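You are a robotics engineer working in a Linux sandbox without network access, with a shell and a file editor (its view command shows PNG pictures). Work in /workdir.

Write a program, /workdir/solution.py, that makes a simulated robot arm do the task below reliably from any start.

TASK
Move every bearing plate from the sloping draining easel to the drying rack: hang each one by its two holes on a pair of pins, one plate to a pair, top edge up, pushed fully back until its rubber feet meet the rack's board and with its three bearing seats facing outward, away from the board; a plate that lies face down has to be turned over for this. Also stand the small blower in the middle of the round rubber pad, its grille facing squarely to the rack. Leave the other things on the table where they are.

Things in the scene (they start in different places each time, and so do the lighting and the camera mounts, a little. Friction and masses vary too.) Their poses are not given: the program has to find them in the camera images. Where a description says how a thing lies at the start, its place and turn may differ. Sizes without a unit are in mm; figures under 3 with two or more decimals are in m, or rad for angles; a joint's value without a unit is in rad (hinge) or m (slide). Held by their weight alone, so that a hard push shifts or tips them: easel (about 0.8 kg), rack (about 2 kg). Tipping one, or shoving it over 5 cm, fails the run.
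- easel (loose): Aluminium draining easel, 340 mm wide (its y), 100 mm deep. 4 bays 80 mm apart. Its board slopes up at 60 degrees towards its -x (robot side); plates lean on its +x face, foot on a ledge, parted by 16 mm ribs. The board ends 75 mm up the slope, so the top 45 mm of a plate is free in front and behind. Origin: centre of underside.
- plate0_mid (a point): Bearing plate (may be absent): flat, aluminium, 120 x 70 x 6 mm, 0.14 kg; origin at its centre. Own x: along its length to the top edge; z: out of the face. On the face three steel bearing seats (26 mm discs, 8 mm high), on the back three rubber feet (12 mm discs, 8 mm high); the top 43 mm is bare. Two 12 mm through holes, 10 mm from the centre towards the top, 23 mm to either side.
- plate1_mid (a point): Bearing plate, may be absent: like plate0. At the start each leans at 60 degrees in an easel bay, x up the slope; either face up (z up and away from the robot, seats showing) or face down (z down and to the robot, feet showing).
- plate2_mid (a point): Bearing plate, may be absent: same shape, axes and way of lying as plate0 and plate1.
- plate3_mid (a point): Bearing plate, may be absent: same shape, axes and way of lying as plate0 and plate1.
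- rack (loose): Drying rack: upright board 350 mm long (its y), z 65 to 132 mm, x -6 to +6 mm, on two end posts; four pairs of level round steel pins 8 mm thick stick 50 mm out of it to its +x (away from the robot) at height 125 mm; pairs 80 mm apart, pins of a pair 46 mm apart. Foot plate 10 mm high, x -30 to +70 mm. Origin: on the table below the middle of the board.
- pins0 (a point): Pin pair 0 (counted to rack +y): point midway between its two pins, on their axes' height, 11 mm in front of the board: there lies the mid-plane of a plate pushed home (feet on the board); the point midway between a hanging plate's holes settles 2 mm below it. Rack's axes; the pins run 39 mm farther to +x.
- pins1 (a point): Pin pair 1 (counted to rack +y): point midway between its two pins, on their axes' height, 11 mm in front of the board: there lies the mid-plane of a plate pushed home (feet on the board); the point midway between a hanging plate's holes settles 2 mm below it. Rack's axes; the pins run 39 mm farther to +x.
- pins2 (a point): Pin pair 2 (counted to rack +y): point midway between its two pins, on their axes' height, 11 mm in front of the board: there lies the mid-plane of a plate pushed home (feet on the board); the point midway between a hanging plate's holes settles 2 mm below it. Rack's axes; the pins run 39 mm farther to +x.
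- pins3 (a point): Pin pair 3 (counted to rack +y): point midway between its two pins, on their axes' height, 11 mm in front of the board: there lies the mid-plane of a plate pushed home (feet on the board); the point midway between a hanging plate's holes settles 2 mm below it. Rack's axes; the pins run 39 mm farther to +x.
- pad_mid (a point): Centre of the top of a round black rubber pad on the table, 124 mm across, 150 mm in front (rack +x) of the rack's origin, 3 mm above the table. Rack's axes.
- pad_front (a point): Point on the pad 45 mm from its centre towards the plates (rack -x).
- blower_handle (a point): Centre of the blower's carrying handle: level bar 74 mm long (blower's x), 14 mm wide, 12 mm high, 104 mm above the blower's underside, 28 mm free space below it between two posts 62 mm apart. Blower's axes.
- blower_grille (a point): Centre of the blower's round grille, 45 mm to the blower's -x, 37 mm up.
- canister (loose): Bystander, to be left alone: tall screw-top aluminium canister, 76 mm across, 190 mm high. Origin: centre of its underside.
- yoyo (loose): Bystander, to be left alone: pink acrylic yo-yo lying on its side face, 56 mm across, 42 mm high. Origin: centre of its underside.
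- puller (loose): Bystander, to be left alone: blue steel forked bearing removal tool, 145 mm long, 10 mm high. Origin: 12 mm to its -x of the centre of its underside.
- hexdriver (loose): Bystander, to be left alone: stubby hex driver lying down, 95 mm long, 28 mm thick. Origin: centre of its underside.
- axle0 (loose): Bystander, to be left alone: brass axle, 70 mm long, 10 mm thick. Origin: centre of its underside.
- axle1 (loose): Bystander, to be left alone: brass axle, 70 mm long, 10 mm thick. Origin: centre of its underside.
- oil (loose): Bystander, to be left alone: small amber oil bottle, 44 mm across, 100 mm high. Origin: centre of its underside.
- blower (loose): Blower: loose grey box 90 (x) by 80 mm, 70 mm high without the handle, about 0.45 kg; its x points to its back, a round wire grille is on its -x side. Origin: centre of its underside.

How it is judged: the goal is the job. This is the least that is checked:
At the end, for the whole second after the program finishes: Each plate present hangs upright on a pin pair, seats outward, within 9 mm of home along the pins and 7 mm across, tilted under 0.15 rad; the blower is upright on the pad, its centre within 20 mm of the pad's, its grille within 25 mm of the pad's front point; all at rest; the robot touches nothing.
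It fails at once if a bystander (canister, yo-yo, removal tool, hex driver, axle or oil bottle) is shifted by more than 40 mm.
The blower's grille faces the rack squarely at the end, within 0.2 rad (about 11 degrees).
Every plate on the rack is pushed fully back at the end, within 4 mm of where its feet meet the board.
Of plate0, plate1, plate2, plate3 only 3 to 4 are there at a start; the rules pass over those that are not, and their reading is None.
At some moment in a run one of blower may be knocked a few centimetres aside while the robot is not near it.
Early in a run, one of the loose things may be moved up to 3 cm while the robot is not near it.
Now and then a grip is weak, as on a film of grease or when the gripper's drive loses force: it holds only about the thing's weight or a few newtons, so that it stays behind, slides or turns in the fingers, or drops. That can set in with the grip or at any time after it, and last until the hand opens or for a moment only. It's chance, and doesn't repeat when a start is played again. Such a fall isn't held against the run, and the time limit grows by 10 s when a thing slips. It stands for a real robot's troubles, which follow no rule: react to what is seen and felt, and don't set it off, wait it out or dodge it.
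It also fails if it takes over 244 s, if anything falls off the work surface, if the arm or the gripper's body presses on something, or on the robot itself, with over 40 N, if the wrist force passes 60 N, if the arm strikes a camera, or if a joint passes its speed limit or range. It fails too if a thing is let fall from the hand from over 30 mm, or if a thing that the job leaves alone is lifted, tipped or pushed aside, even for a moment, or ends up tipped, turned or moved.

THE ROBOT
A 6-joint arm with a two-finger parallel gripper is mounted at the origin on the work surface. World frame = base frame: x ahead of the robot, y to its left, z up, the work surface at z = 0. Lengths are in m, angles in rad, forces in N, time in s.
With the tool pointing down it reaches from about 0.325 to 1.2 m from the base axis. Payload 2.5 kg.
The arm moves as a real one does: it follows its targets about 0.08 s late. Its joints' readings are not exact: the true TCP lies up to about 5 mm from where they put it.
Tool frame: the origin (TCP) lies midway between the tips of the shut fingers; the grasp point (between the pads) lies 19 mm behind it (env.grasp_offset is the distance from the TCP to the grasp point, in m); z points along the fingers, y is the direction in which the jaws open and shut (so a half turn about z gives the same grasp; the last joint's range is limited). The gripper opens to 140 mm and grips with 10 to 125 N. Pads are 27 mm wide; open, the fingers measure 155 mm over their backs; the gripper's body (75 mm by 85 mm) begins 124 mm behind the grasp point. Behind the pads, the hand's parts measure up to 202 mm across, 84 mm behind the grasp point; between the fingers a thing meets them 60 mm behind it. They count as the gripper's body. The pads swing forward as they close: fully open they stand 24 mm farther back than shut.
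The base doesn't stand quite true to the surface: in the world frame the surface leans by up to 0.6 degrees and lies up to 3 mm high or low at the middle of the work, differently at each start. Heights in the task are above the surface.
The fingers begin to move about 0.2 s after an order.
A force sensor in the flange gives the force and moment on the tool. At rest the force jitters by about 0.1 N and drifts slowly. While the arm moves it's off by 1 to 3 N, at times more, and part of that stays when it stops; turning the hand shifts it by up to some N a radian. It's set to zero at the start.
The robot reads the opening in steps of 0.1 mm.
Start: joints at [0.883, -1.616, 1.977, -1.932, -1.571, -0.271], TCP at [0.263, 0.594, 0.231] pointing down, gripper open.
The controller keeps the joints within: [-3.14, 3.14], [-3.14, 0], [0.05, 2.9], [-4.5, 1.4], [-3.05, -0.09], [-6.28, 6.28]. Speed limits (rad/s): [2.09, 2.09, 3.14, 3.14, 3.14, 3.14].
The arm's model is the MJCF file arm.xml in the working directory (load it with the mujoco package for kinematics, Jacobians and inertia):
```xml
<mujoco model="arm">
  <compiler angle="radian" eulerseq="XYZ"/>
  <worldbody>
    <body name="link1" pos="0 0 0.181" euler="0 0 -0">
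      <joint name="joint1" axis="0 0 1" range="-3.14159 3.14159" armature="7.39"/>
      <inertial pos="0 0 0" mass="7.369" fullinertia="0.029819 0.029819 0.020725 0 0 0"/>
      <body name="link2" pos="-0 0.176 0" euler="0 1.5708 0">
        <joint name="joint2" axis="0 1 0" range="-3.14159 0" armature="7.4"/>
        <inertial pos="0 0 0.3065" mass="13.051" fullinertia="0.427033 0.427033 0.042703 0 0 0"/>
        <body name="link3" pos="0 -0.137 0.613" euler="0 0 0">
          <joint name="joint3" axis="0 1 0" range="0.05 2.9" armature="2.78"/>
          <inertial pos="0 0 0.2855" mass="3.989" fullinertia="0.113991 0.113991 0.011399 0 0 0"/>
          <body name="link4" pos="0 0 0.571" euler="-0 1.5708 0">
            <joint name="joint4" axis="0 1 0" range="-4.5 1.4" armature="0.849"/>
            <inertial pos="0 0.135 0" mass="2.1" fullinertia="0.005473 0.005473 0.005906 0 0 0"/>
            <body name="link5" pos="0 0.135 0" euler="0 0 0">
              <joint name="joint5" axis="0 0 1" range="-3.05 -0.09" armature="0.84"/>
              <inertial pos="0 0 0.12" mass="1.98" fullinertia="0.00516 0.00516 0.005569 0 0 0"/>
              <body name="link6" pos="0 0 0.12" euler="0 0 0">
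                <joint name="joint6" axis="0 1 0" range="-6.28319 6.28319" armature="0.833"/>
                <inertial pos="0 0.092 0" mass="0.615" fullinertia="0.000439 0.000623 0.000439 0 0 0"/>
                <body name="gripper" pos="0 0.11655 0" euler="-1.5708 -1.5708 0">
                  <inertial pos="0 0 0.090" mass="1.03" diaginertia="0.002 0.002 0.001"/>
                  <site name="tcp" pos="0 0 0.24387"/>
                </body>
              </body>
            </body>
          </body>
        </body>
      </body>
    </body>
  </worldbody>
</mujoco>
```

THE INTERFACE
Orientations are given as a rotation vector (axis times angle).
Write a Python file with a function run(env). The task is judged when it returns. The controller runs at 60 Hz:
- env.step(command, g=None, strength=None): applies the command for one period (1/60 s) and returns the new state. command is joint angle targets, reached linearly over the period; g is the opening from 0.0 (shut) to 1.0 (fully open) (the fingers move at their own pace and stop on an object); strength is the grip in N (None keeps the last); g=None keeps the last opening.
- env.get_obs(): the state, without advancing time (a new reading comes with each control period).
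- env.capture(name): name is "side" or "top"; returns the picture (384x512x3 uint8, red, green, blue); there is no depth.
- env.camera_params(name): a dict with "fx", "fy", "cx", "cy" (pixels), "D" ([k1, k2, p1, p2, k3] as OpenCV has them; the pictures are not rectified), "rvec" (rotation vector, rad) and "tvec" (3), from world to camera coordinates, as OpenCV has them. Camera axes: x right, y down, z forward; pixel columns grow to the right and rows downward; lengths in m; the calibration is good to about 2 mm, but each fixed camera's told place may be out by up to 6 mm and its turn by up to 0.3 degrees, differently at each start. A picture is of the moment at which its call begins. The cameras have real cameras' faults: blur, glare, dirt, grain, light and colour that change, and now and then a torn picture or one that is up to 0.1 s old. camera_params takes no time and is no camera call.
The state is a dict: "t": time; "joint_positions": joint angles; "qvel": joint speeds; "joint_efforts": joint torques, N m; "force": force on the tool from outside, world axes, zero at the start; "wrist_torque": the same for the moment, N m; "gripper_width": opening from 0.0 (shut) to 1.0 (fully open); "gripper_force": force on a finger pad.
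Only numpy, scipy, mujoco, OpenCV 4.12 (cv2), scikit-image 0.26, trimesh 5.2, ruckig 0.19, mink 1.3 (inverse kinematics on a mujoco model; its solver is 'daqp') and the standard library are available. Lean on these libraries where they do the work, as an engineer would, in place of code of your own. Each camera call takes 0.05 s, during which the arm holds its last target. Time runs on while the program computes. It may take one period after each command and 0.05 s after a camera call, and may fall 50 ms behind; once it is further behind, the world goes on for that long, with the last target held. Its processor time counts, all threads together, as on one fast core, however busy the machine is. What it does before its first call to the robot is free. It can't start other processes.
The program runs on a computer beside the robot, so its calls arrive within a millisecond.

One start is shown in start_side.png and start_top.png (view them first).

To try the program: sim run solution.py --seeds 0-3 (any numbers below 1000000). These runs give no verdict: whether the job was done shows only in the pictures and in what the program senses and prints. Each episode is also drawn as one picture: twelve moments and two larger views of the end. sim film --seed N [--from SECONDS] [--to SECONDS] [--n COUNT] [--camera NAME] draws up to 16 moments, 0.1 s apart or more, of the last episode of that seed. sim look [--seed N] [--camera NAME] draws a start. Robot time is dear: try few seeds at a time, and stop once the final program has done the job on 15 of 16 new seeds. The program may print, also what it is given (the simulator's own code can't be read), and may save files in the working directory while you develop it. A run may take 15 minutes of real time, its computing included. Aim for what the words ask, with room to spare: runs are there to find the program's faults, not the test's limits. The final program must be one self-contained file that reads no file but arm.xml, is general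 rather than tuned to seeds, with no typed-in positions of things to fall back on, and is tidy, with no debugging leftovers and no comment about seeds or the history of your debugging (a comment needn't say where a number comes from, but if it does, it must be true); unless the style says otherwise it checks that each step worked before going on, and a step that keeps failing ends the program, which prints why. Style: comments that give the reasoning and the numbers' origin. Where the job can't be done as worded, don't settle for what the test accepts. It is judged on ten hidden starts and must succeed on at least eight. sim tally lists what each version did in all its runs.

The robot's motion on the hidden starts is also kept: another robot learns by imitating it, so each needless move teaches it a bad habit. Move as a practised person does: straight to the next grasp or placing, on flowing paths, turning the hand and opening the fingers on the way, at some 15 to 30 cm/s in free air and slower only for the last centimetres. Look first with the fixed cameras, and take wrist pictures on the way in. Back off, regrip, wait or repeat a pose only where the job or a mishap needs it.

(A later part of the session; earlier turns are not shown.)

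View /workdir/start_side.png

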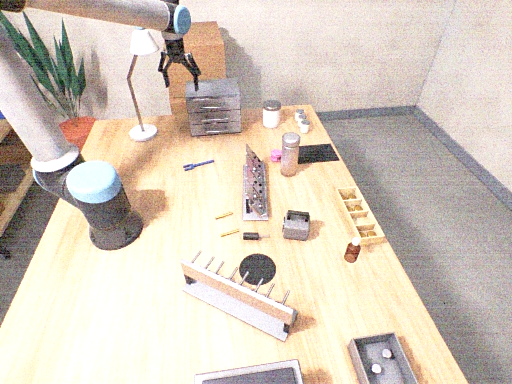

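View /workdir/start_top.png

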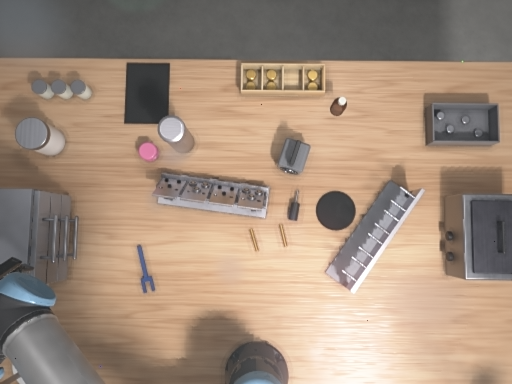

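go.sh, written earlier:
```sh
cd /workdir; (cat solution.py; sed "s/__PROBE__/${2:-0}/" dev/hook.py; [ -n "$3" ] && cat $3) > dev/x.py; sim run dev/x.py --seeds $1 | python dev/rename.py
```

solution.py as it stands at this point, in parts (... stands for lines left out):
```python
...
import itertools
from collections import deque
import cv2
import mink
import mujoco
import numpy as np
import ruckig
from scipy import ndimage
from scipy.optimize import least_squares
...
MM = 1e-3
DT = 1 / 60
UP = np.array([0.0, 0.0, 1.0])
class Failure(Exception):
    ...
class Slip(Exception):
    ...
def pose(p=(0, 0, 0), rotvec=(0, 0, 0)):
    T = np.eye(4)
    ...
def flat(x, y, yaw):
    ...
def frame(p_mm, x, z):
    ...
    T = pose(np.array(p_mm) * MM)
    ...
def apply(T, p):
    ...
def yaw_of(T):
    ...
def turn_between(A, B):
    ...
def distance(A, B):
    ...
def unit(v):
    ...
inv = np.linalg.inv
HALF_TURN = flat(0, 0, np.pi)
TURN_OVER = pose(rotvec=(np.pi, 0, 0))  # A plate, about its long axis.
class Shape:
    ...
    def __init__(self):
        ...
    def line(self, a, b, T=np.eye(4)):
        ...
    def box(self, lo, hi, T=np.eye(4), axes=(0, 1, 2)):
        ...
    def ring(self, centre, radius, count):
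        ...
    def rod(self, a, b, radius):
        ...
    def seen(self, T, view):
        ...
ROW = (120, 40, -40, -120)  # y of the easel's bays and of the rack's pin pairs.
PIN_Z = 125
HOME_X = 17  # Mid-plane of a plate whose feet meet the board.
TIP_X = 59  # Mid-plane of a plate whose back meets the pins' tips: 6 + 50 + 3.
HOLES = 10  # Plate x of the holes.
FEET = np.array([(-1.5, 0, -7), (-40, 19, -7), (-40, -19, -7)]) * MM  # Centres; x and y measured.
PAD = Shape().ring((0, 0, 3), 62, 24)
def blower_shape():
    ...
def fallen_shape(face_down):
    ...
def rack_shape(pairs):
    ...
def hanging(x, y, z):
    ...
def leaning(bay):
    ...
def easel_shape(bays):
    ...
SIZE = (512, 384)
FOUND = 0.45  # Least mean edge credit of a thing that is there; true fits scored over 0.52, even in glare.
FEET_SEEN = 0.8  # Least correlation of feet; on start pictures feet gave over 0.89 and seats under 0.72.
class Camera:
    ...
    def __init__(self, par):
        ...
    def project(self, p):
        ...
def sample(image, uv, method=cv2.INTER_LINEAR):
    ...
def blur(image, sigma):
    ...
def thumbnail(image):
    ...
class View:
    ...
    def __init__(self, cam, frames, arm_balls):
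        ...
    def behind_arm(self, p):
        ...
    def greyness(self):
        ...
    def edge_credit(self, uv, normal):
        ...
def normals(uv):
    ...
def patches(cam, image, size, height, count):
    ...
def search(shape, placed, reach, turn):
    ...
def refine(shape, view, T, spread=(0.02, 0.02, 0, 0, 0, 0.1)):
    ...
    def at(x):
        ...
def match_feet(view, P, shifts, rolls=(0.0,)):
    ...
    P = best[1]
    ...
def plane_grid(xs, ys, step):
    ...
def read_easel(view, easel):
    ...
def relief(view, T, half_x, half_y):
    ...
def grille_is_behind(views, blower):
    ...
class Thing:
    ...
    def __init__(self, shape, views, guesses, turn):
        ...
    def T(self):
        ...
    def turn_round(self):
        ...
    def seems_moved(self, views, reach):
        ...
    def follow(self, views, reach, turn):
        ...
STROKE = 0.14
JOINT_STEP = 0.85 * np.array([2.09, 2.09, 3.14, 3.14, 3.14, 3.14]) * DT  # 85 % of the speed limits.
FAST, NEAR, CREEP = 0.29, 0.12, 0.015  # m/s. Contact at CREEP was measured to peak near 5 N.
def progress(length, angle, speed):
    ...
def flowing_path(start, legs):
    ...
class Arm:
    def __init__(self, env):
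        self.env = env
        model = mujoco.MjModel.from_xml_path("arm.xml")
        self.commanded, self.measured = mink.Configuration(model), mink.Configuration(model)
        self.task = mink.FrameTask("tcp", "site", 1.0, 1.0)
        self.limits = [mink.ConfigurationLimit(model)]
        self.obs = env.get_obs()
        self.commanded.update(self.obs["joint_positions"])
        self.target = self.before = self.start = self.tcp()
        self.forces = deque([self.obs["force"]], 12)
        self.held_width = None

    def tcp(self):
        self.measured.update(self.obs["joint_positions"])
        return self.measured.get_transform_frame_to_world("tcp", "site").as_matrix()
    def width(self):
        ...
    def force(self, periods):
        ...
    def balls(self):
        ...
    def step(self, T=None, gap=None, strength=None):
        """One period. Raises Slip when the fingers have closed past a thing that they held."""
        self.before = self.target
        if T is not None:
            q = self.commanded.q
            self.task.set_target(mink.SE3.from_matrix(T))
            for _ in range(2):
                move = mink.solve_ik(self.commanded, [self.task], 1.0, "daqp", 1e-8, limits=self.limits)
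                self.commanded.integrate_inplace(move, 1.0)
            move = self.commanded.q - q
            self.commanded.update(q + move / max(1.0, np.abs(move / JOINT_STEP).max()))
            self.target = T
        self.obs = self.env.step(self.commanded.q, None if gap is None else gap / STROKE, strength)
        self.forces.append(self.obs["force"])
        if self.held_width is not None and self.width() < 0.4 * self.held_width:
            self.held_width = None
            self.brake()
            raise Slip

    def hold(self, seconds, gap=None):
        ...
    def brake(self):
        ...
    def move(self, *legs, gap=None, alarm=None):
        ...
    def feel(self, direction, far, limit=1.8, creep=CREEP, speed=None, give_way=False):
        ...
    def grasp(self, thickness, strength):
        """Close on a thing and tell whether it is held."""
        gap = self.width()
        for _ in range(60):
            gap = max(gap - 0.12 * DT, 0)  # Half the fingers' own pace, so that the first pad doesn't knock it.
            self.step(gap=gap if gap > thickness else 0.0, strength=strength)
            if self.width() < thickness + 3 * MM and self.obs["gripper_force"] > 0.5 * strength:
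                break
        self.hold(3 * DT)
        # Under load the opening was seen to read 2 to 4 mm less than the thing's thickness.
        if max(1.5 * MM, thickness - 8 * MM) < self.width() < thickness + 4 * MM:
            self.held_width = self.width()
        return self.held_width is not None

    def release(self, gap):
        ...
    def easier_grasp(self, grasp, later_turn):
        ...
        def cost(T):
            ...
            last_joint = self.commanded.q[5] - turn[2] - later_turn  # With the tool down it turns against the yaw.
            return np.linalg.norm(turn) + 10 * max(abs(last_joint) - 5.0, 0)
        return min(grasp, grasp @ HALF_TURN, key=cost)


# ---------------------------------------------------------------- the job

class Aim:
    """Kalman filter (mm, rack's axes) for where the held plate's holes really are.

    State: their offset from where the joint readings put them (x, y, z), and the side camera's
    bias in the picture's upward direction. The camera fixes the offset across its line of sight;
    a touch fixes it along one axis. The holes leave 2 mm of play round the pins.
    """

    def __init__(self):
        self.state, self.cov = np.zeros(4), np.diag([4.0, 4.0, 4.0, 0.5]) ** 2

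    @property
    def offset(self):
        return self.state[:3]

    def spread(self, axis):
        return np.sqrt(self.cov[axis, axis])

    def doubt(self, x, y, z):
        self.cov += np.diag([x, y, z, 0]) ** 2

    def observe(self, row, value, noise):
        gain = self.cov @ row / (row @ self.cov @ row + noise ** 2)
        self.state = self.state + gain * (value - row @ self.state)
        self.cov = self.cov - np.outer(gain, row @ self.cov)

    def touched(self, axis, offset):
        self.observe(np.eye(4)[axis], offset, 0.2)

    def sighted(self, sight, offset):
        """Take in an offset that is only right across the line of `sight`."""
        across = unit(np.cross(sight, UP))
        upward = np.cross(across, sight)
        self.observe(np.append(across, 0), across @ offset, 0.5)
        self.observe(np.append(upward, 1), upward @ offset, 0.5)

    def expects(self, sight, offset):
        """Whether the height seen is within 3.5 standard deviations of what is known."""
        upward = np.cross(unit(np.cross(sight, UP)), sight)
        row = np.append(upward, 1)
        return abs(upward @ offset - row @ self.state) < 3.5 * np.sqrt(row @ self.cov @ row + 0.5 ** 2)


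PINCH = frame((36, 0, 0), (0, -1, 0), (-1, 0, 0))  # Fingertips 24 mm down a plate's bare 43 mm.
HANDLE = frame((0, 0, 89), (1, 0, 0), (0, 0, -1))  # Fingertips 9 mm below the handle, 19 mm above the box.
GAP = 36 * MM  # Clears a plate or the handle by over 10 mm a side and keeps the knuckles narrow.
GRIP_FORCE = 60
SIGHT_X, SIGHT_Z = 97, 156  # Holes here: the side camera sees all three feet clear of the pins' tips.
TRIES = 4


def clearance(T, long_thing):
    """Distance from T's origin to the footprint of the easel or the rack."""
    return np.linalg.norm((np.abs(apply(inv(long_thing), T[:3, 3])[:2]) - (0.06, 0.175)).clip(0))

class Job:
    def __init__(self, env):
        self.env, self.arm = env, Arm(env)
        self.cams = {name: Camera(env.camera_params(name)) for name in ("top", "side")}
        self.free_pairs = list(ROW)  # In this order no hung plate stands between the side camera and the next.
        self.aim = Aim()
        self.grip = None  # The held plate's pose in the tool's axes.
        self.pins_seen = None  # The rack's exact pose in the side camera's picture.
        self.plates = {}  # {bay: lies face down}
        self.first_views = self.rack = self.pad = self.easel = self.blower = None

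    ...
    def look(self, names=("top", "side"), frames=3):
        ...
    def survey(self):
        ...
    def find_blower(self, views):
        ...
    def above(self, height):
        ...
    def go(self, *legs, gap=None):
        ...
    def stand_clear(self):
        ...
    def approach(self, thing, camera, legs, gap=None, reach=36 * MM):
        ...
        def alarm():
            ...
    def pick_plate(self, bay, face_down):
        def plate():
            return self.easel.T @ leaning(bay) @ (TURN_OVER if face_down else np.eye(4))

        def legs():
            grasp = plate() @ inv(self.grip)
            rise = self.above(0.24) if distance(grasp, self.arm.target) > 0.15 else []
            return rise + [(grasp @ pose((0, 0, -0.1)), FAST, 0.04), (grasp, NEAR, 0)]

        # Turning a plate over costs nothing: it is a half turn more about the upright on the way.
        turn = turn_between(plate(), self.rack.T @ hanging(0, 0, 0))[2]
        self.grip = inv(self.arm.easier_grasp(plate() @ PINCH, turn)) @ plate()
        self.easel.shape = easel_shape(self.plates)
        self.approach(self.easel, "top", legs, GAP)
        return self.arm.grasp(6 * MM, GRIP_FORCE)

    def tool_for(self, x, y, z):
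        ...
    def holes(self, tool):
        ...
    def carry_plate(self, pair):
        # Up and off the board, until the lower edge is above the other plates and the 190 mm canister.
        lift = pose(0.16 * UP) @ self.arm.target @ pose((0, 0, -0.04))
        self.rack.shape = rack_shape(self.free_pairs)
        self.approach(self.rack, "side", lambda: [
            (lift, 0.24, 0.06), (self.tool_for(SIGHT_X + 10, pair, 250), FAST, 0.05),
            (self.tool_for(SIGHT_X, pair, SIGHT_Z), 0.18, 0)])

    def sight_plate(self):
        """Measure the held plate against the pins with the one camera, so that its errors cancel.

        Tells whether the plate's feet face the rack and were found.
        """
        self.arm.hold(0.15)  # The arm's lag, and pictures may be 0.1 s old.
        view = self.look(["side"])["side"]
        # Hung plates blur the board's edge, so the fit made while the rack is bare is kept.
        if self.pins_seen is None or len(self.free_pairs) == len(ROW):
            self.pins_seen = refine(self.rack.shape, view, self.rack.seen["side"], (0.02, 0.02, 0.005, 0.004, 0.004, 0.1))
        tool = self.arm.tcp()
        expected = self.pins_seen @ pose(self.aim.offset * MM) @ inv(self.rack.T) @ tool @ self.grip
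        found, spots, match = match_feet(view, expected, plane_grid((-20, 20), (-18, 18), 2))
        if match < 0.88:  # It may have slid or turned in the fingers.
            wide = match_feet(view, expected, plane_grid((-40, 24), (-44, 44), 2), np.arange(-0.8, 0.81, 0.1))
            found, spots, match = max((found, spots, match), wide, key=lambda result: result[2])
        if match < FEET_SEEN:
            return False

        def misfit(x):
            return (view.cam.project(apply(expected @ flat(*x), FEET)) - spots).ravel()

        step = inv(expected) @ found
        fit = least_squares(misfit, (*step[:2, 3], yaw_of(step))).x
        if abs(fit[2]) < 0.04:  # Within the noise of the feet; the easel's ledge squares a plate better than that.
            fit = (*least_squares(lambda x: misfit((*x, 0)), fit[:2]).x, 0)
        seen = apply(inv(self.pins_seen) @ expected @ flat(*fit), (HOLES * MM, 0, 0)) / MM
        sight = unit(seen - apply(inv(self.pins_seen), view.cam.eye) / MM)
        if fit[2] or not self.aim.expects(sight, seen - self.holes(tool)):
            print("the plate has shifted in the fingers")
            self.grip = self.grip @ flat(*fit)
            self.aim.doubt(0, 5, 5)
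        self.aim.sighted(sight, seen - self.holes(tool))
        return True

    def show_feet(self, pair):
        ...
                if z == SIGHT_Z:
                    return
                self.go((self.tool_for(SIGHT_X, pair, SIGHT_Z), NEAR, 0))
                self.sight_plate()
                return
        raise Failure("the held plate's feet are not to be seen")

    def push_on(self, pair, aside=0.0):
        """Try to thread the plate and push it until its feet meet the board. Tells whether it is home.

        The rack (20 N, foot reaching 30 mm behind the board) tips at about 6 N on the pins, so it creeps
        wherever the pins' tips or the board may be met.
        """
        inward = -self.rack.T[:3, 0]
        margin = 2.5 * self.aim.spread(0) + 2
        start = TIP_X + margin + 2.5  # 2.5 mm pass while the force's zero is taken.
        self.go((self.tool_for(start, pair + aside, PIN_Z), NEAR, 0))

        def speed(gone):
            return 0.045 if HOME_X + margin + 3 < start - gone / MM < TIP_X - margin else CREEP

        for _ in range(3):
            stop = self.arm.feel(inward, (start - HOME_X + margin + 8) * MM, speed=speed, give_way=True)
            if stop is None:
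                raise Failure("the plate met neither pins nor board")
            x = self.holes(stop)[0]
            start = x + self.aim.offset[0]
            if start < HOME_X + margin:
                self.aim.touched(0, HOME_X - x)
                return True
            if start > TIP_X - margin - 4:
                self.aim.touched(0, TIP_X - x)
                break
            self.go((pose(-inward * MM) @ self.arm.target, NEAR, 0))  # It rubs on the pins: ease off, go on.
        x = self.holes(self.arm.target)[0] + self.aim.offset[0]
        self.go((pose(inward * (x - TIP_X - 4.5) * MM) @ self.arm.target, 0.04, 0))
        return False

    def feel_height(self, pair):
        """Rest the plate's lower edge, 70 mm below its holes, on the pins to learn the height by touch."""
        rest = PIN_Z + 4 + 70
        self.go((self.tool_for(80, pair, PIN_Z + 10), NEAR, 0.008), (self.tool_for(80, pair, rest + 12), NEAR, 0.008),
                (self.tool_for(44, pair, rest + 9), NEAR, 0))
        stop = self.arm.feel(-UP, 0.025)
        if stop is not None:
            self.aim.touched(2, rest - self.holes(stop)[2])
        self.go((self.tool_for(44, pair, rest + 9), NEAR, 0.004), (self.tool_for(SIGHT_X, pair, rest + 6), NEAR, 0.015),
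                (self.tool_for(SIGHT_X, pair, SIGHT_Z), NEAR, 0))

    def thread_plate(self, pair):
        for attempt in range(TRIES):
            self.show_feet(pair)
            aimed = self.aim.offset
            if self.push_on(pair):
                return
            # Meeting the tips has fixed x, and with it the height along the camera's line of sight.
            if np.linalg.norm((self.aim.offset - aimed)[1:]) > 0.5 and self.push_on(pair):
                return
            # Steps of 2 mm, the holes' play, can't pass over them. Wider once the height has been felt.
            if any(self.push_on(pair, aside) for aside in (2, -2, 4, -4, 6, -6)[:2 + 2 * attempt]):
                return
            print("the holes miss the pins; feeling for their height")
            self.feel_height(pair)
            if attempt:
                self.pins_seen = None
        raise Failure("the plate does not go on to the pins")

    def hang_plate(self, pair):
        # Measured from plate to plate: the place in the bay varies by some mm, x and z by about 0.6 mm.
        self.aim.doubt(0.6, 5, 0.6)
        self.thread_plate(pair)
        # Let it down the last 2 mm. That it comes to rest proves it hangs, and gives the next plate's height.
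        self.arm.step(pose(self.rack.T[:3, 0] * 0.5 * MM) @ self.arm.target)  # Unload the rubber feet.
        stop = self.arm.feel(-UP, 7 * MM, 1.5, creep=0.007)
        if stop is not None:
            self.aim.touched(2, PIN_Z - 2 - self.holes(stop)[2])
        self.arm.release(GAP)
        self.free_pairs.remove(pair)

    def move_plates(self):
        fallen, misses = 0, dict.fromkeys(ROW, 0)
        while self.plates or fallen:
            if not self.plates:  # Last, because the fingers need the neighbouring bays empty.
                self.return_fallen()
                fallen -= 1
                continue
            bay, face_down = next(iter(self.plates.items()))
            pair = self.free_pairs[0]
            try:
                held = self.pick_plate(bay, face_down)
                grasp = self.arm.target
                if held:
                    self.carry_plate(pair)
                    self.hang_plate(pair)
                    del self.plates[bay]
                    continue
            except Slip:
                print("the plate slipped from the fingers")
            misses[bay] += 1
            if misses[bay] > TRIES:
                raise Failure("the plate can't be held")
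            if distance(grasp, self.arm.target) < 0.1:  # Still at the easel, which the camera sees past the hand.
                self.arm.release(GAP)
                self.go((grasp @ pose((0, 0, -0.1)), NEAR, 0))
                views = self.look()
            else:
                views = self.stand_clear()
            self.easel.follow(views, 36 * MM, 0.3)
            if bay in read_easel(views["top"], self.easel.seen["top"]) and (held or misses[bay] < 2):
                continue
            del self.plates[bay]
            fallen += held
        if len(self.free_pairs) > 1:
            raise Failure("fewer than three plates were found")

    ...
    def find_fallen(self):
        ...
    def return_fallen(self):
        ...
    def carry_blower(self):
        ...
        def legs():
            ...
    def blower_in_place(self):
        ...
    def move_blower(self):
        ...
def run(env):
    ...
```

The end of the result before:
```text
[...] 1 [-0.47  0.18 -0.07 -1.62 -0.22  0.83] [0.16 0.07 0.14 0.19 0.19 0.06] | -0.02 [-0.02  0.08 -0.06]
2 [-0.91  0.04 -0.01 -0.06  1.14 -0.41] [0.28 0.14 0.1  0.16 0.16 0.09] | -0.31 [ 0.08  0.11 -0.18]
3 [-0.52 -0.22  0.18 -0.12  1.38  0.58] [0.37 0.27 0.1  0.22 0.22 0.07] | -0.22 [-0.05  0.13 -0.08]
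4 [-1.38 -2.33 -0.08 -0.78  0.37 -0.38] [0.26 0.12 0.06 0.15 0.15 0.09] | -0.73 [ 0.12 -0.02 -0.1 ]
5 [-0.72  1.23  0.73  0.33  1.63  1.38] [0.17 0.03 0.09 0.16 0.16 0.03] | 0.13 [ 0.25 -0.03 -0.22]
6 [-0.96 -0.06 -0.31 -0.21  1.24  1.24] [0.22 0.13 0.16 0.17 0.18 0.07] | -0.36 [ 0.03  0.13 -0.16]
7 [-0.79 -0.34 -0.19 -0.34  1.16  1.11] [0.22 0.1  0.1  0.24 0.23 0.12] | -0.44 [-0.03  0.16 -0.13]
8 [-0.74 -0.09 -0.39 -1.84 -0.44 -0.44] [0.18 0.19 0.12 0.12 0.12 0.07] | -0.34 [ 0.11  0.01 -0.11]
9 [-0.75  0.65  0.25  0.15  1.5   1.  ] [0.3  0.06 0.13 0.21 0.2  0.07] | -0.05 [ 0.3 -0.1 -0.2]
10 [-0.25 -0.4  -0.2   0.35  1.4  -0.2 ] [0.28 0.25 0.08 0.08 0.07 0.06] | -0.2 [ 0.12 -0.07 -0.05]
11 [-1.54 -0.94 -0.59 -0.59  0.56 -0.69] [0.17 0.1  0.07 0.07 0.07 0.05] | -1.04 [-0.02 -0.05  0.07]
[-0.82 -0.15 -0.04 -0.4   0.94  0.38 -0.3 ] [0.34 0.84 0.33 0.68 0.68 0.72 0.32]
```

```bash
cd /workdir; cat > dev/ed.py <<'E'
s=open('/workdir/solution.py').read()
def rep(a,b):
    global s
    assert s.count(a)==1,(a,s.count(a)); s=s.replace(a,b)
def between(a,b,new):
    global s
    i=s.index(a); j=s.index(b,i) if b else len(s); s=s[:i]+new+s[j:]
def save(): open('/workdir/solution.py','w').write(s)
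E
cat > /tmp/edit.py <<'E'
exec(open('/workdir/dev/ed.py').read())
between("class Aim:","PINCH =",'''class Aim:
    """Kalman filter (mm, rack's axes) for where the held plate's holes really are.

    State: their offset from where the joint readings put them (x, y, z), and the side camera's
    bias across and up its picture. The camera fixes the offset across its line of sight; a touch
    fixes it along one axis. The holes leave 2 mm of play round the pins.
    """

    SIGHT_NOISE = 0.5  # A sixth of a pixel.

    def __init__(self):
        # Compared with touches, the camera put plates 0.9 +- 1 mm too high in its picture, +- 0.6 mm across.
        self.state, self.cov = np.array([0, 0, 0, 0, 0.9]), np.diag([4, 4, 4, 0.6, 1]) ** 2

    @property
    def offset(self):
        return self.state[:3]

    def spread(self, axis):
        return np.sqrt(self.cov[axis, axis])

    def doubt(self, x, y, z, bias=0.0):
        self.cov += np.diag([x, y, z, bias, bias]) ** 2

    def observe(self, row, value, noise):
        gain = self.cov @ row / (row @ self.cov @ row + noise ** 2)
        self.state = self.state + gain * (value - row @ self.state)
        self.cov = self.cov - np.outer(gain, row @ self.cov)

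    def touched(self, axis, offset, noise=0.2):
        self.observe(np.eye(5)[axis], offset, noise)

    @staticmethod
    def picture_rows(sight):
        across = unit(np.cross(sight, UP))
        return np.r_[across, 1, 0], np.r_[np.cross(across, sight), 0, 1]

    def sighted(self, sight, offset):
        """Take in an offset that is only right across the line of `sight`."""
        for row in self.picture_rows(sight):
            self.observe(row, row[:3] @ offset, self.SIGHT_NOISE)

    def expects(self, sight, offset):
        """Whether the height seen is within three standard deviations of what is known."""
        row = self.picture_rows(sight)[1]
        return abs(row[:3] @ offset - row @ self.state) < 3 * np.sqrt(row @ self.cov @ row + self.SIGHT_NOISE ** 2)


''')
rep("frame((36, 0, 0), (0, -1, 0), (-1, 0, 0))  # Fingertips 24 mm","frame((32, 0, 0), (0, -1, 0), (-1, 0, 0))  # Fingertips 28 mm")
rep("GRIP_FORCE = 60\n","GRIP_FORCE = 70  # N; ample for 1.4 N of plate or 4.4 N of blower, and it squares them in the jaws.\n")
rep("TRIES = 4\n","REST_X, REST_Z = 42, PIN_Z + 4 + 70  # Holes here: the plate's lower edge rests on top of the pins.\nTRIES = 4\n")
rep('''        self.held_width = None

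    def tcp''','''        self.held_width = None
        self.firm_force = 0.0  # A pad's force below this means that the grip is failing ...
        self.weakened = False  # ... which is noted here.

    def tcp''')
rep('''        if self.held_width is not None and self.width() < 0.4 * self.held_width:
            self.held_width = None
            self.brake()
            raise Slip
''','''        if self.held_width is not None:
            self.weakened |= self.obs["gripper_force"] < self.firm_force
            if self.width() < 0.4 * self.held_width:
                self.held_width = None
                self.brake()
                raise Slip
''')
rep('''            self.held_width = self.width()
''','''            self.held_width, self.firm_force, self.weakened = self.width(), 0.5 * strength, False
''')
rep('''        self.approach(self.rack, "side", lambda: [
            (lift, 0.24, 0.06), (self.tool_for(SIGHT_X + 10, pair, 250), FAST, 0.05),
            (self.tool_for(SIGHT_X, pair, SIGHT_Z), 0.18, 0)])
''','''        if self.aim.spread(2) < 1:
            self.approach(self.rack, "side", lambda: [
                (lift, 0.24, 0.06), (self.tool_for(SIGHT_X + 10, pair, 250), FAST, 0.05),
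                (self.tool_for(SIGHT_X, pair, SIGHT_Z), 0.18, 0)])
        else:  # The camera looks down too steeply to give the height to 2 mm: come in by way of the pins' tops.
            self.approach(self.rack, "side", lambda: [
                (lift, 0.24, 0.06), (self.tool_for(REST_X + 15, pair, REST_Z + 70), FAST, 0.03),
                (self.tool_for(REST_X, pair, REST_Z + 28), NEAR, 0)])
            self.feel_height(pair)
''')
rep('''        if fit[2] or not self.aim.expects(sight, seen - self.holes(tool)):
            print("the plate has shifted in the fingers")
            self.grip = self.grip @ flat(*fit)
            self.aim.doubt(0, 5, 5)
''','''        if fit[2] or self.arm.weakened or not self.aim.expects(sight, seen - self.holes(tool)):
            print("the plate may have shifted in the fingers")
            self.grip, self.shifted, self.arm.weakened = self.grip @ flat(*fit), True, False
            self.aim.doubt(0, 5, 5)
''')
rep('''        self.pins_seen = None  # The rack's''','''        self.shifted = False  # Whether that has changed since the grasp.
        self.pins_seen = None  # The rack's''')
rep('''        self.easel.shape = easel_shape(self.plates)
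        self.approach(self.easel, "top", legs, GAP)
''','''        if self.shifted:  # The height last felt was not that of a plate as it comes from the easel.
            self.aim.doubt(0, 0, 3)
            self.shifted = False
        # Measured from plate to plate: the place in the bay varies by some mm, x and z by under 1 mm.
        self.aim.doubt(0.8, 5, 0.6, 0.3)
        self.easel.shape = easel_shape(self.plates)
        self.approach(self.easel, "top", legs, GAP)
''')
between("    def push_on(self","    def move_plates",'''    def push_on(self, pair, aside=0.0):
        """Try to thread the plate and push it until its feet meet the board. Tells whether it is home.

        The rack was seen to skid at about 4 N, so the hand goes at 1 cm/s and stops at 1.5 N wherever
        the pins' tips or the board may be met.
        """
        inward, gentle = -self.rack.T[:3, 0], 0.01
        margin = min(2 * self.aim.spread(0) + 1.5, 10)
        at = TIP_X + margin + 1.5  # 1.5 mm pass while the force's zero is taken.
        self.go((self.tool_for(at, pair + aside, PIN_Z), NEAR, 0))

        def speed(gone):  # 3 mm to slow down in.
            return 0.045 if HOME_X + margin + 3 < at - gone / MM < TIP_X - margin else gentle

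        for _ in range(TRIES):
            stop = self.arm.feel(inward, (at - HOME_X + margin + 8) * MM, 1.5, gentle, speed, give_way=True)
            if stop is None:
                raise Failure("the plate met neither pins nor board")
            x, y, _ = self.holes(stop)
            at, before = x + self.aim.offset[0], at
            # Short of where the board should be, a stop only counts when it comes twice at the same place.
            if at < HOME_X + 2 or (at < HOME_X + margin + 3 and before - at < 2.2):
                self.aim.touched(0, HOME_X - x)
                self.aim.touched(1, pair - y, 1.0)
                return True
            if at > TIP_X - margin - 4:
                self.aim.touched(0, TIP_X - x)
                self.aim.doubt(0.3, 0, 0)  # The touch may have nudged the rack.
                break
            self.go((pose(-inward * 1.5 * MM) @ self.arm.target, NEAR, 0))  # It rubs on the pins: ease off, go on.
            at += 1.5
        x = self.holes(self.arm.target)[0] + self.aim.offset[0]
        self.go((pose(inward * (x - TIP_X - 4) * MM) @ self.arm.target, 0.04, 0))
        return False

    def feel_height(self, pair):
        """From above the pins, rest the plate's lower edge on them to learn its height; go on to be sighted."""
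        drop = self.holes(self.arm.target)[2] + self.aim.offset[2] - REST_Z
        stop = self.arm.feel(-UP, (drop + 20) * MM, speed=lambda gone: 0.045 if drop - gone / MM > 12 else CREEP)
        if stop is None:
            raise Failure("the plate does not meet the pins from above")
        self.aim.touched(2, REST_Z - self.holes(stop)[2])
        self.go((self.tool_for(REST_X + 6, pair, REST_Z + 10), NEAR, 0.005),
                (self.tool_for(SIGHT_X, pair, REST_Z + 6), 0.15, 0.015), (self.tool_for(SIGHT_X, pair, SIGHT_Z), 0.15, 0))

    def thread_plate(self, pair):
        self.show_feet(pair)
        for attempt in range(TRIES):
            if self.aim.spread(2) < 1:
                if self.push_on(pair):
                    return
                # With the height freshly felt the fault is to one side. Steps of 2 mm, the holes' play, can't skip them.
                if self.aim.spread(2) < 0.3 and any(self.push_on(pair, y) for y in (2, -2, 4, -4, 6, -6)[:2 + 2 * attempt]):
                    return
                print("the holes miss the pins")
                self.aim.doubt(0, 3, 3, 0.5)
            self.go((self.tool_for(82, pair, self.holes(self.arm.target)[2] + self.aim.offset[2]), NEAR, 0.008),
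                    (self.tool_for(82, pair, REST_Z + 14), 0.15, 0.008), (self.tool_for(REST_X, pair, REST_Z + 10), NEAR, 0))
            self.feel_height(pair)
            if attempt:  # The rack may have been pushed askew by now.
                self.pins_seen = None
            self.show_feet(pair)
        raise Failure("the plate does not go on to the pins")

    def hang_plate(self, pair):
        self.thread_plate(pair)
        # Let it down the last 2 mm on to the pins, which also gives the height for the next plate.
        self.arm.step(pose(self.rack.T[:3, 0] * 0.4 * MM) @ self.arm.target)  # Unload the rubber feet.
        stop = self.arm.feel(-UP, 7 * MM, 1.5, 0.007)
        if stop is not None:  # Not when a weak grip lets the plate ride up. A hole met off centre stops it 0.3 mm sooner.
            self.aim.touched(2, PIN_Z - 1.7 - self.holes(stop)[2], 0.4)
        self.shifted |= self.arm.weakened
        self.arm.release(GAP)
        self.free_pairs.remove(pair)

''')
save()
E
python /tmp/edit.py; cat >> dev/hook.py <<'E'
_follow=Thing.follow
def follow(self,*a):
    b=self.T; r=_follow(self,*a); print('   follow',[n for n in('rack','easel','blower','pad') if getattr(JOB,n) is self],((self.T-b)[:2,3]*1e3).round(1),round(yaw_of(self.T)-yaw_of(b),3),round(r,2),round(self.score,2)); return r
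Thing.follow=follow
E
time bash dev/go.sh 4,5,9,11,12,13,14,16 | cut -c1-150
```

```text
seed 4: ran (47.08 s, 0.55 s of it while the program computed)
  peaks (forces smoothed over 0.04 s; joint_speed as a share of its limit): {'wrist_N': 6.96, 'joint_speed': 0.55}
  printed:
    0.0 survey []  aim [0.  0.  0.  0.  0.9] w140.0
    3.5 pick_plate [120, np.False_] True aim [0.  0.  0.  0.  0.9] w3.3
    something has moved; looking again
       follow ['rack'] [-9.2 16.1] -0.0 0.69 0.69
    10.0 feel_height [120]  aim [ 0.   0.  -5.5  0.   0.9] w3.3
    10.2 sight_plate [] True aim [-0.6  0.4 -5.5 -0.   0.9] w3.3
    13.5 push_on [120] True aim [-2.6 -0.1 -5.4  0.6  2. ] w3.3
    18.4 pick_plate [40, np.False_] True aim [-2.6 -0.1 -5.4  0.6  2. ] w3.3
    22.2 sight_plate [] True aim [-2.2 -0.6 -5.3  0.6  2.2] w3.3
    25.0 push_on [40] True aim [-2.3 -0.7 -5.3  0.6  2.2] w3.3
    29.8 pick_plate [-40, np.True_] True aim [-2.2 -0.7 -5.4  0.6  2.2] w3.3
    33.5 sight_plate [] True aim [-1.5  0.8 -5.1  0.7  2.5] w3.3
    36.3 push_on [-40] True aim [-1.8  0.7 -5.   0.7  2.6] w3.3
       follow ['pad'] [-9.  15.8] 0.003 0.82 0.82
    blower: 2 mm from the pad's centre, turned -0.00 rad, fit 0.72
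    45.5 move_blower []  aim [-1.8  0.7 -5.   0.7  2.6] w36.0
    FILE 1799216933482622295
seed 5: ran (67.03 s, 0.88 s of it while the program computed)
  peaks (forces smoothed over 0.04 s; joint_speed as a share of its limit): {'wrist_N': 7.52, 'joint_speed': 0.6}
  printed:
    0.0 survey []  aim [0.  0.  0.  0.  0.9] w140.0
    3.5 pick_plate [120, np.False_] True aim [0.  0.  0.  0.  0.9] w3.4
    10.0 feel_height [120]  aim [0.  0.  3.9 0.  0.9] w3.4
    10.2 sight_plate [] True aim [ -0.1 -11.6   3.9   0.1   0.6] w3.4
    12.0 push_on [120] False aim [  1.2 -11.    3.9  -0.1  -0.2] w3.4
    12.9 push_on [120, 2] False aim [  1.3 -11.    3.9  -0.1  -0.3] w3.4
    14.9 push_on [120, -2] True aim [  0.8 -10.1   3.9   0.3  -0.6] w3.4
    19.8 pick_plate [40, np.True_] True aim [  0.8 -10.1   3.9   0.3  -0.6] w3.3
    23.7 sight_plate [] True aim [ 0.9  3.1  4.   0.3 -0.5] w3.3
    25.3 push_on [40] False aim [ 1.5  3.3  3.9  0.2 -0.7] w3.3
    the holes miss the pins
    28.8 feel_height [40]  aim [ 1.5  3.3  3.9  0.2 -0.7] w3.3
    28.9 sight_plate [] True aim [ 1.4  3.4  3.9  0.1 -0.8] w3.3
    30.5 push_on [40] False aim [ 1.5  3.4  3.9  0.1 -0.9] w3.3
    31.4 push_on [40, 2] False aim [ 1.5  3.4  3.9  0.1 -0.9] w3.3
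    33.5 push_on [40, -2] True aim [ 1.4  4.3  3.9  0.7 -1.2] w3.3
    38.3 pick_plate [-40, np.True_] True aim [ 1.4  4.3  3.9  0.7 -1.2] w3.4
    42.1 sight_plate [] True aim [ 2.1  1.   4.1  0.8 -0.8] w3.4
    44.8 push_on [-40] True aim [ 1.4  0.8  4.3  0.9 -0.6] w3.4
    49.5 pick_plate [-120, np.False_] True aim [ 1.4  0.9  3.8  0.9 -0.4] w3.3
    53.3 sight_plate [] True aim [ 0.4 -3.3  3.4  0.9 -0.8] w3.3
    55.9 push_on [-120] True aim [-0.8 -3.5  3.7  0.9 -0.4] w3.3
    the blower has moved
       follow ['blower'] [ 78.  -18.7] -0.081 0.54 0.62
    blower: 7 mm from the pad's centre, turned -0.02 rad, fit 0.62
    65.4 move_blower []  aim [-0.8 -3.5  3.7  0.9 -0.4] w36.0
    FILE 1799216991145467246
seed 9: ran (54.85 s, 0.47 s of it while the program computed)
  peaks (forces smoothed over 0.04 s; joint_speed as a share of its limit): {'wrist_N': 5.79, 'joint_speed': 0.56}
  printed:
    0.0 survey []  aim [0.  0.  0.  0.  0.9] w140.0
    3.8 pick_plate [120, np.False_] True aim [0.  0.  0.  0.  0.9] w3.2
    9.6 feel_height [120]  aim [ 0.   0.  -5.3  0.   0.9] w3.2
    9.8 sight_plate [] True aim [ 2.  -5.9 -5.3  0.1  0.9] w3.2
    12.9 push_on [120] True aim [ 2.5 -5.8 -5.3 -0.1  0.6] w3.2
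    17.6 pick_plate [40, np.True_] True aim [ 2.5 -5.8 -5.4 -0.1  0.7] w3.3
    21.2 sight_plate [] True aim [ 3.3 -0.2 -5.1 -0.   1.1] w3.3
    24.1 push_on [40] True aim [ 3.8 -0.2 -5.2 -0.1  0.9] w3.3
    28.7 pick_plate [-40, np.True_] True aim [ 3.8 -0.2 -4.8 -0.1  0.8] w3.3
    32.2 sight_plate [] True aim [ 4.4 -1.3 -4.6 -0.1  1. ] w3.3
    34.8 push_on [-40] True aim [ 3.7 -1.5 -4.3 -0.1  1.3] w3.3
    39.4 pick_plate [-120, np.False_] True aim [ 3.6 -1.5 -3.9 -0.1  1.1] w3.2
    42.6 sight_plate [] True aim [ 2.7 -6.8 -4.3 -0.   0.8] w3.2
    45.4 push_on [-120] True aim [ 2.4 -6.9 -4.2 -0.   0.9] w3.2
    the blower has moved
       follow ['blower'] [-39.5 -39.7] 0.0 0.59 0.63
    blower: 7 mm from the pad's centre, turned -0.02 rad, fit 0.66
    53.3 move_blower []  aim [ 2.4 -6.9 -4.  -0.   0.8] w36.0
    FILE 1799216959347289530
seed 11: ran (62.23 s, 0.9 s of it while the program computed)
  peaks (forces smoothed over 0.04 s; joint_speed as a share of its limit): {'wrist_N': 10.53, 'joint_speed': 0.58}
  printed:
    0.0 survey []  aim [0.  0.  0.  0.  0.9] w140.0
    3.5 pick_plate [120, np.True_] True aim [0.  0.  0.  0.  0.9] w3.1
    9.4 feel_height [120]  aim [ 0.   0.  -4.8  0.   0.9] w3.1
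    9.5 sight_plate [] True aim [ 2.   5.2 -4.8 -0.   1.2] w3.1
    12.8 push_on [120] True aim [-0.7  4.4 -4.7  0.8  2.7] w3.1
    17.4 pick_plate [40, np.True_] True aim [-0.7  4.5 -4.9  0.8  2.7] w3.2
    21.2 sight_plate [] True aim [-0.1  1.2 -4.7  0.9  3. ] w3.2
    23.9 push_on [40] True aim [-0.4  1.1 -4.6  1.   3.1] w3.2
    28.6 pick_plate [-40, np.False_] True aim [-0.4  1.  -4.4  1.   3. ] w3.1
    32.3 sight_plate [] True aim [-0.5 -4.6 -4.4  1.   3. ] w3.1
    34.9 push_on [-40] True aim [-1.7 -4.9 -4.1  1.2  3.4] w3.1
    39.5 pick_plate [-120, np.False_] True aim [-1.7 -4.8 -4.2  1.2  3.4] w3.2
    43.1 sight_plate [] True aim [-1.7 -2.2 -4.2  1.2  3.4] w3.2
    45.8 push_on [-120] True aim [-1.8 -2.3 -4.1  1.1  3.5] w3.2
    the blower has moved
       follow ['blower'] [-17.   40.8] 0.021 0.43 0.57
    blower: 3 mm from the pad's centre, turned -0.00 rad, fit 0.67
    60.6 move_blower []  aim [-1.8 -2.3 -4.1  1.1  3.5] w36.0
    FILE 1799216977115996910
seed 12: ran (58.31 s, 0.61 s of it while the program computed)
  peaks (forces smoothed over 0.04 s; joint_speed as a share of its limit): {'wrist_N': 7.33, 'joint_speed': 0.49}
  printed:
    0.0 survey []  aim [0.  0.  0.  0.  0.9] w140.0
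    3.5 pick_plate [120, np.True_] True aim [0.  0.  0.  0.  0.9] w3.2
    9.4 feel_height [120]  aim [ 0.   0.  -4.8  0.   0.9] w4.7
    the plate may have shifted in the fingers
    9.6 sight_plate [] True aim [-0.5 -0.4 -5.4 -0.   0.9] w4.7
    12.6 feel_height [120]  aim [  2.7   1.9 -10.4   0.    1.1] w4.7
    the plate may have shifted in the fingers
    12.8 sight_plate [] True aim [  2.7   1.9 -12.1   0.    1.1] w4.7
    16.2 feel_height [120]  aim [  2.5   1.8 -11.6   0.    1.1] w4.7
    the plate may have shifted in the fingers
    16.3 sight_plate [] True aim [  2.5   1.8 -13.2   0.    1.1] w4.7
    19.7 feel_height [120]  aim [  2.5   1.8 -13.3   0.    1.1] w4.8
    the plate may have shifted in the fingers
    19.9 sight_plate [] True aim [  2.5   1.8 -14.9   0.    1.1] w4.8
    22.9 push_on [120] True aim [  2.5   1.7 -14.9   0.    1.1] w4.8
    27.7 pick_plate [40, np.True_] True aim [  2.5   1.8 -15.   -0.    1.1] w3.2
    34.5 feel_height [40]  aim [ 2.5  1.7 -5.3  0.   1.1] w3.2
    34.7 sight_plate [] True aim [ 3.4  3.6 -5.3  0.   1.4] w3.2
    37.4 push_on [40] True aim [ 3.1  3.5 -5.3  0.   1.5] w3.2
    41.9 pick_plate [-120, np.False_] True aim [ 3.1  3.5 -5.2  0.   1.5] w3.2
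    45.4 sight_plate [] True aim [ 2.9 -0.6 -5.3  0.   1.4] w3.2
    48.1 push_on [-40] True aim [ 2.1 -0.7 -5.1  0.1  1.7] w3.2
    the blower has moved
       follow ['blower'] [21.6 34.1] -0.022 0.61 0.64
    blower: 1 mm from the pad's centre, turned 0.00 rad, fit 0.65
    56.7 move_blower []  aim [ 2.1 -0.7 -4.9  0.1  1.6] w36.0
    FILE 1799217101221371255
seed 13: ran (65.23 s, 0.92 s of it while the program computed)
  peaks (forces smoothed over 0.04 s; joint_speed as a share of its limit): {'wrist_N': 7.46, 'joint_speed': 0.55}
  printed:
    0.0 survey []  aim [0.  0.  0.  0.  0.9] w140.0
    3.5 pick_plate [120, np.False_] True aim [0.  0.  0.  0.  0.9] w3.4
    9.7 feel_height [120]  aim [0.  0.  0.7 0.  0.9] w3.4
    9.8 sight_plate [] True aim [ 0.8 -8.9  0.7  0.1  0.8] w3.4
    11.8 push_on [120] False aim [ 3.  -7.9  0.6 -0.3 -0.6] w3.4
    12.7 push_on [120, 2] False aim [ 3.  -7.9  0.6 -0.3 -0.6] w3.4
    14.7 push_on [120, -2] True aim [ 2.6 -7.   0.6  0.2 -0.9] w3.4
    19.4 pick_plate [40, np.True_] True aim [ 2.6 -7.   0.7  0.2 -0.9] w3.4
    23.1 sight_plate [] True aim [ 3.1  6.1  1.   0.2 -0.6] w3.4
    25.9 push_on [40] True aim [ 3.8  6.3  0.8  0.1 -0.7] w3.4
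    30.5 pick_plate [-40, np.False_] True aim [ 3.8  6.3  0.6  0.1 -0.6] w3.5
    the plate may have shifted in the fingers
    34.2 sight_plate [] True aim [ 3.8  6.4  1.4  0.1 -0.6] w3.5
    37.8 feel_height [-40]  aim [ 3.   5.8  3.8  0.  -1. ] w3.5
    38.0 sight_plate [] True aim [ 2.9  5.8  3.8  0.  -1. ] w3.5
    40.6 push_on [-40] True aim [ 2.1  5.6  3.9  0.2 -0.6] w3.4
    45.1 pick_plate [-120, np.True_] True aim [ 2.1  5.7  3.8  0.2 -0.5] w3.4
    50.9 feel_height [-120]  aim [ 2.1  5.7  1.5  0.2 -0.5] w3.4
    51.0 sight_plate [] True aim [ 2.5  0.   1.5  0.2 -0.4] w3.4
    53.9 push_on [-120] True aim [ 3.1  0.1  1.5  0.2 -0.5] w3.4
    the blower has moved
       follow ['blower'] [ 28.6 -45.8] 0.028 0.51 0.62
    something has moved; looking again
       follow ['blower'] [-8.8 -4.8] -0.047 0.68 0.62
    blower: 14 mm from the pad's centre, turned -0.00 rad, fit 0.67
    63.7 move_blower []  aim [ 3.1  0.1  1.3  0.2 -0.5] w36.0
    FILE 1799217155307670318
seed 14: ran (55.08 s, 0.52 s of it while the program computed)
  peaks (forces smoothed over 0.04 s; joint_speed as a share of its limit): {'wrist_N': 9.71, 'joint_speed': 0.49}
  printed:
    0.0 survey []  aim [0.  0.  0.  0.  0.9] w140.0
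    3.6 pick_plate [120, np.True_] True aim [0.  0.  0.  0.  0.9] w3.2
    9.4 feel_height [120]  aim [ 0.   0.  -3.8  0.   0.9] w3.2
    9.6 sight_plate [] True aim [-0.5 -3.3 -3.8  0.   0.8] w3.2
    12.8 push_on [120] True aim [ 0.4 -3.2 -3.8 -0.2  0.3] w3.2
    17.5 pick_plate [40, np.True_] True aim [ 0.4 -3.2 -3.8 -0.2  0.3] w3.2
    21.2 sight_plate [] True aim [ 0.4 -2.4 -3.8 -0.2  0.2] w3.2
    24.0 push_on [40] True aim [ 0.6 -2.4 -3.9 -0.2  0.2] w3.2
    28.6 pick_plate [-40, np.False_] True aim [ 0.6 -2.4 -3.8 -0.2  0.2] w3.2
    32.1 sight_plate [] True aim [ 0.2 -0.1 -4.  -0.3  0. ] w3.2
    34.9 push_on [-40] True aim [ 0.  -0.1 -3.9 -0.3  0.1] w3.2
    39.3 pick_plate [-120, np.False_] True aim [ 0.  -0.1 -4.  -0.3  0.1] w3.2
    42.8 sight_plate [] True aim [ 0.1 -0.5 -3.9 -0.3  0.2] w3.2
    45.6 push_on [-120] True aim [ 0.5 -0.5 -4.1 -0.3  0.1] w3.2
    the blower has moved
       follow ['blower'] [ 15.3 -54.1] 0.001 0.64 0.63
    blower: 3 mm from the pad's centre, turned -0.02 rad, fit 0.70
    53.6 move_blower []  aim [ 0.5 -0.5 -4.1 -0.3  0.1] w36.0
    FILE 1799217141649161635
seed 16: ran (58.55 s, 0.52 s of it while the program computed)
  peaks (forces smoothed over 0.04 s; joint_speed as a share of its limit): {'wrist_N': 9.02, 'joint_speed': 0.56}
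  printed:
    0.0 survey []  aim [0.  0.  0.  0.  0.9] w140.0
    3.5 pick_plate [120, np.False_] True aim [0.  0.  0.  0.  0.9] w3.2
    something has moved; looking again
       follow ['rack'] [ 0.6 29.6] -0.002 0.64 0.67
    9.9 feel_height [120]  aim [ 0.   0.  -5.7  0.   0.9] w3.2
    10.1 sight_plate [] True aim [-3.4 -4.9 -5.7  0.   0.5] w3.2
    13.1 push_on [120] True aim [-4.4 -5.1 -5.7  0.2  1.1] w3.2
    17.8 pick_plate [40, np.True_] True aim [-4.4 -5.1 -5.7  0.2  1.1] w3.3
    21.3 sight_plate [] True aim [-3.4 -4.3 -5.2  0.3  1.7] w3.3
    24.1 push_on [40] True aim [-3.4 -4.3 -5.2  0.2  1.6] w3.3
    28.7 pick_plate [-40, np.False_] True aim [-3.4 -4.3 -4.9  0.2  1.5] w3.3
    32.2 sight_plate [] True aim [-3.4 -1.5 -4.9  0.2  1.5] w3.3
    34.9 push_on [-40] True aim [-4.  -1.6 -4.7  0.2  1.7] w3.3
    39.3 pick_plate [-120, np.True_] True aim [-4.  -1.6 -4.9  0.2  1.8] w3.3
    the plate may have shifted in the fingers
    42.8 sight_plate [] True aim [-4.1 -1.4 -7.5  0.2  1.8] w3.2
    46.2 feel_height [-120]  aim [-4.  -1.4 -7.9  0.2  1.8] w3.2
    46.4 sight_plate [] True aim [-3.9 -1.5 -7.9  0.2  1.9] w3.2
    49.1 push_on [-120] True aim [-3.7 -1.5 -8.   0.2  1.8] w3.2
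       follow ['pad'] [ 0.6 29.6] 0.003 0.79 0.82
    blower: 9 mm from the pad's centre, turned -0.01 rad, fit 0.73
    57.0 move_blower []  aim [-3.7 -1.5 -8.   0.2  1.8] w36.0
    FILE 1799217178472261194
seed 4 drawn, picture: /workdir/pics/film_49_4.png
seed 5 drawn, picture: /workdir/pics/film_49_5.png
seed 9 drawn, picture: /workdir/pics/film_49_9.png
seed 11 drawn, picture: /workdir/pics/film_49_11.png
seed 12 drawn, picture: /workdir/pics/film_49_12.png
seed 13 drawn, picture: /workdir/pics/film_49_13.png
seed 14 drawn, picture: /workdir/pics/film_49_14.png
seed 16 drawn, picture: /workdir/pics/film_49_16.png
8 run

real	6m35.202s
user	0m0.130s
sys	0m0.050s
```

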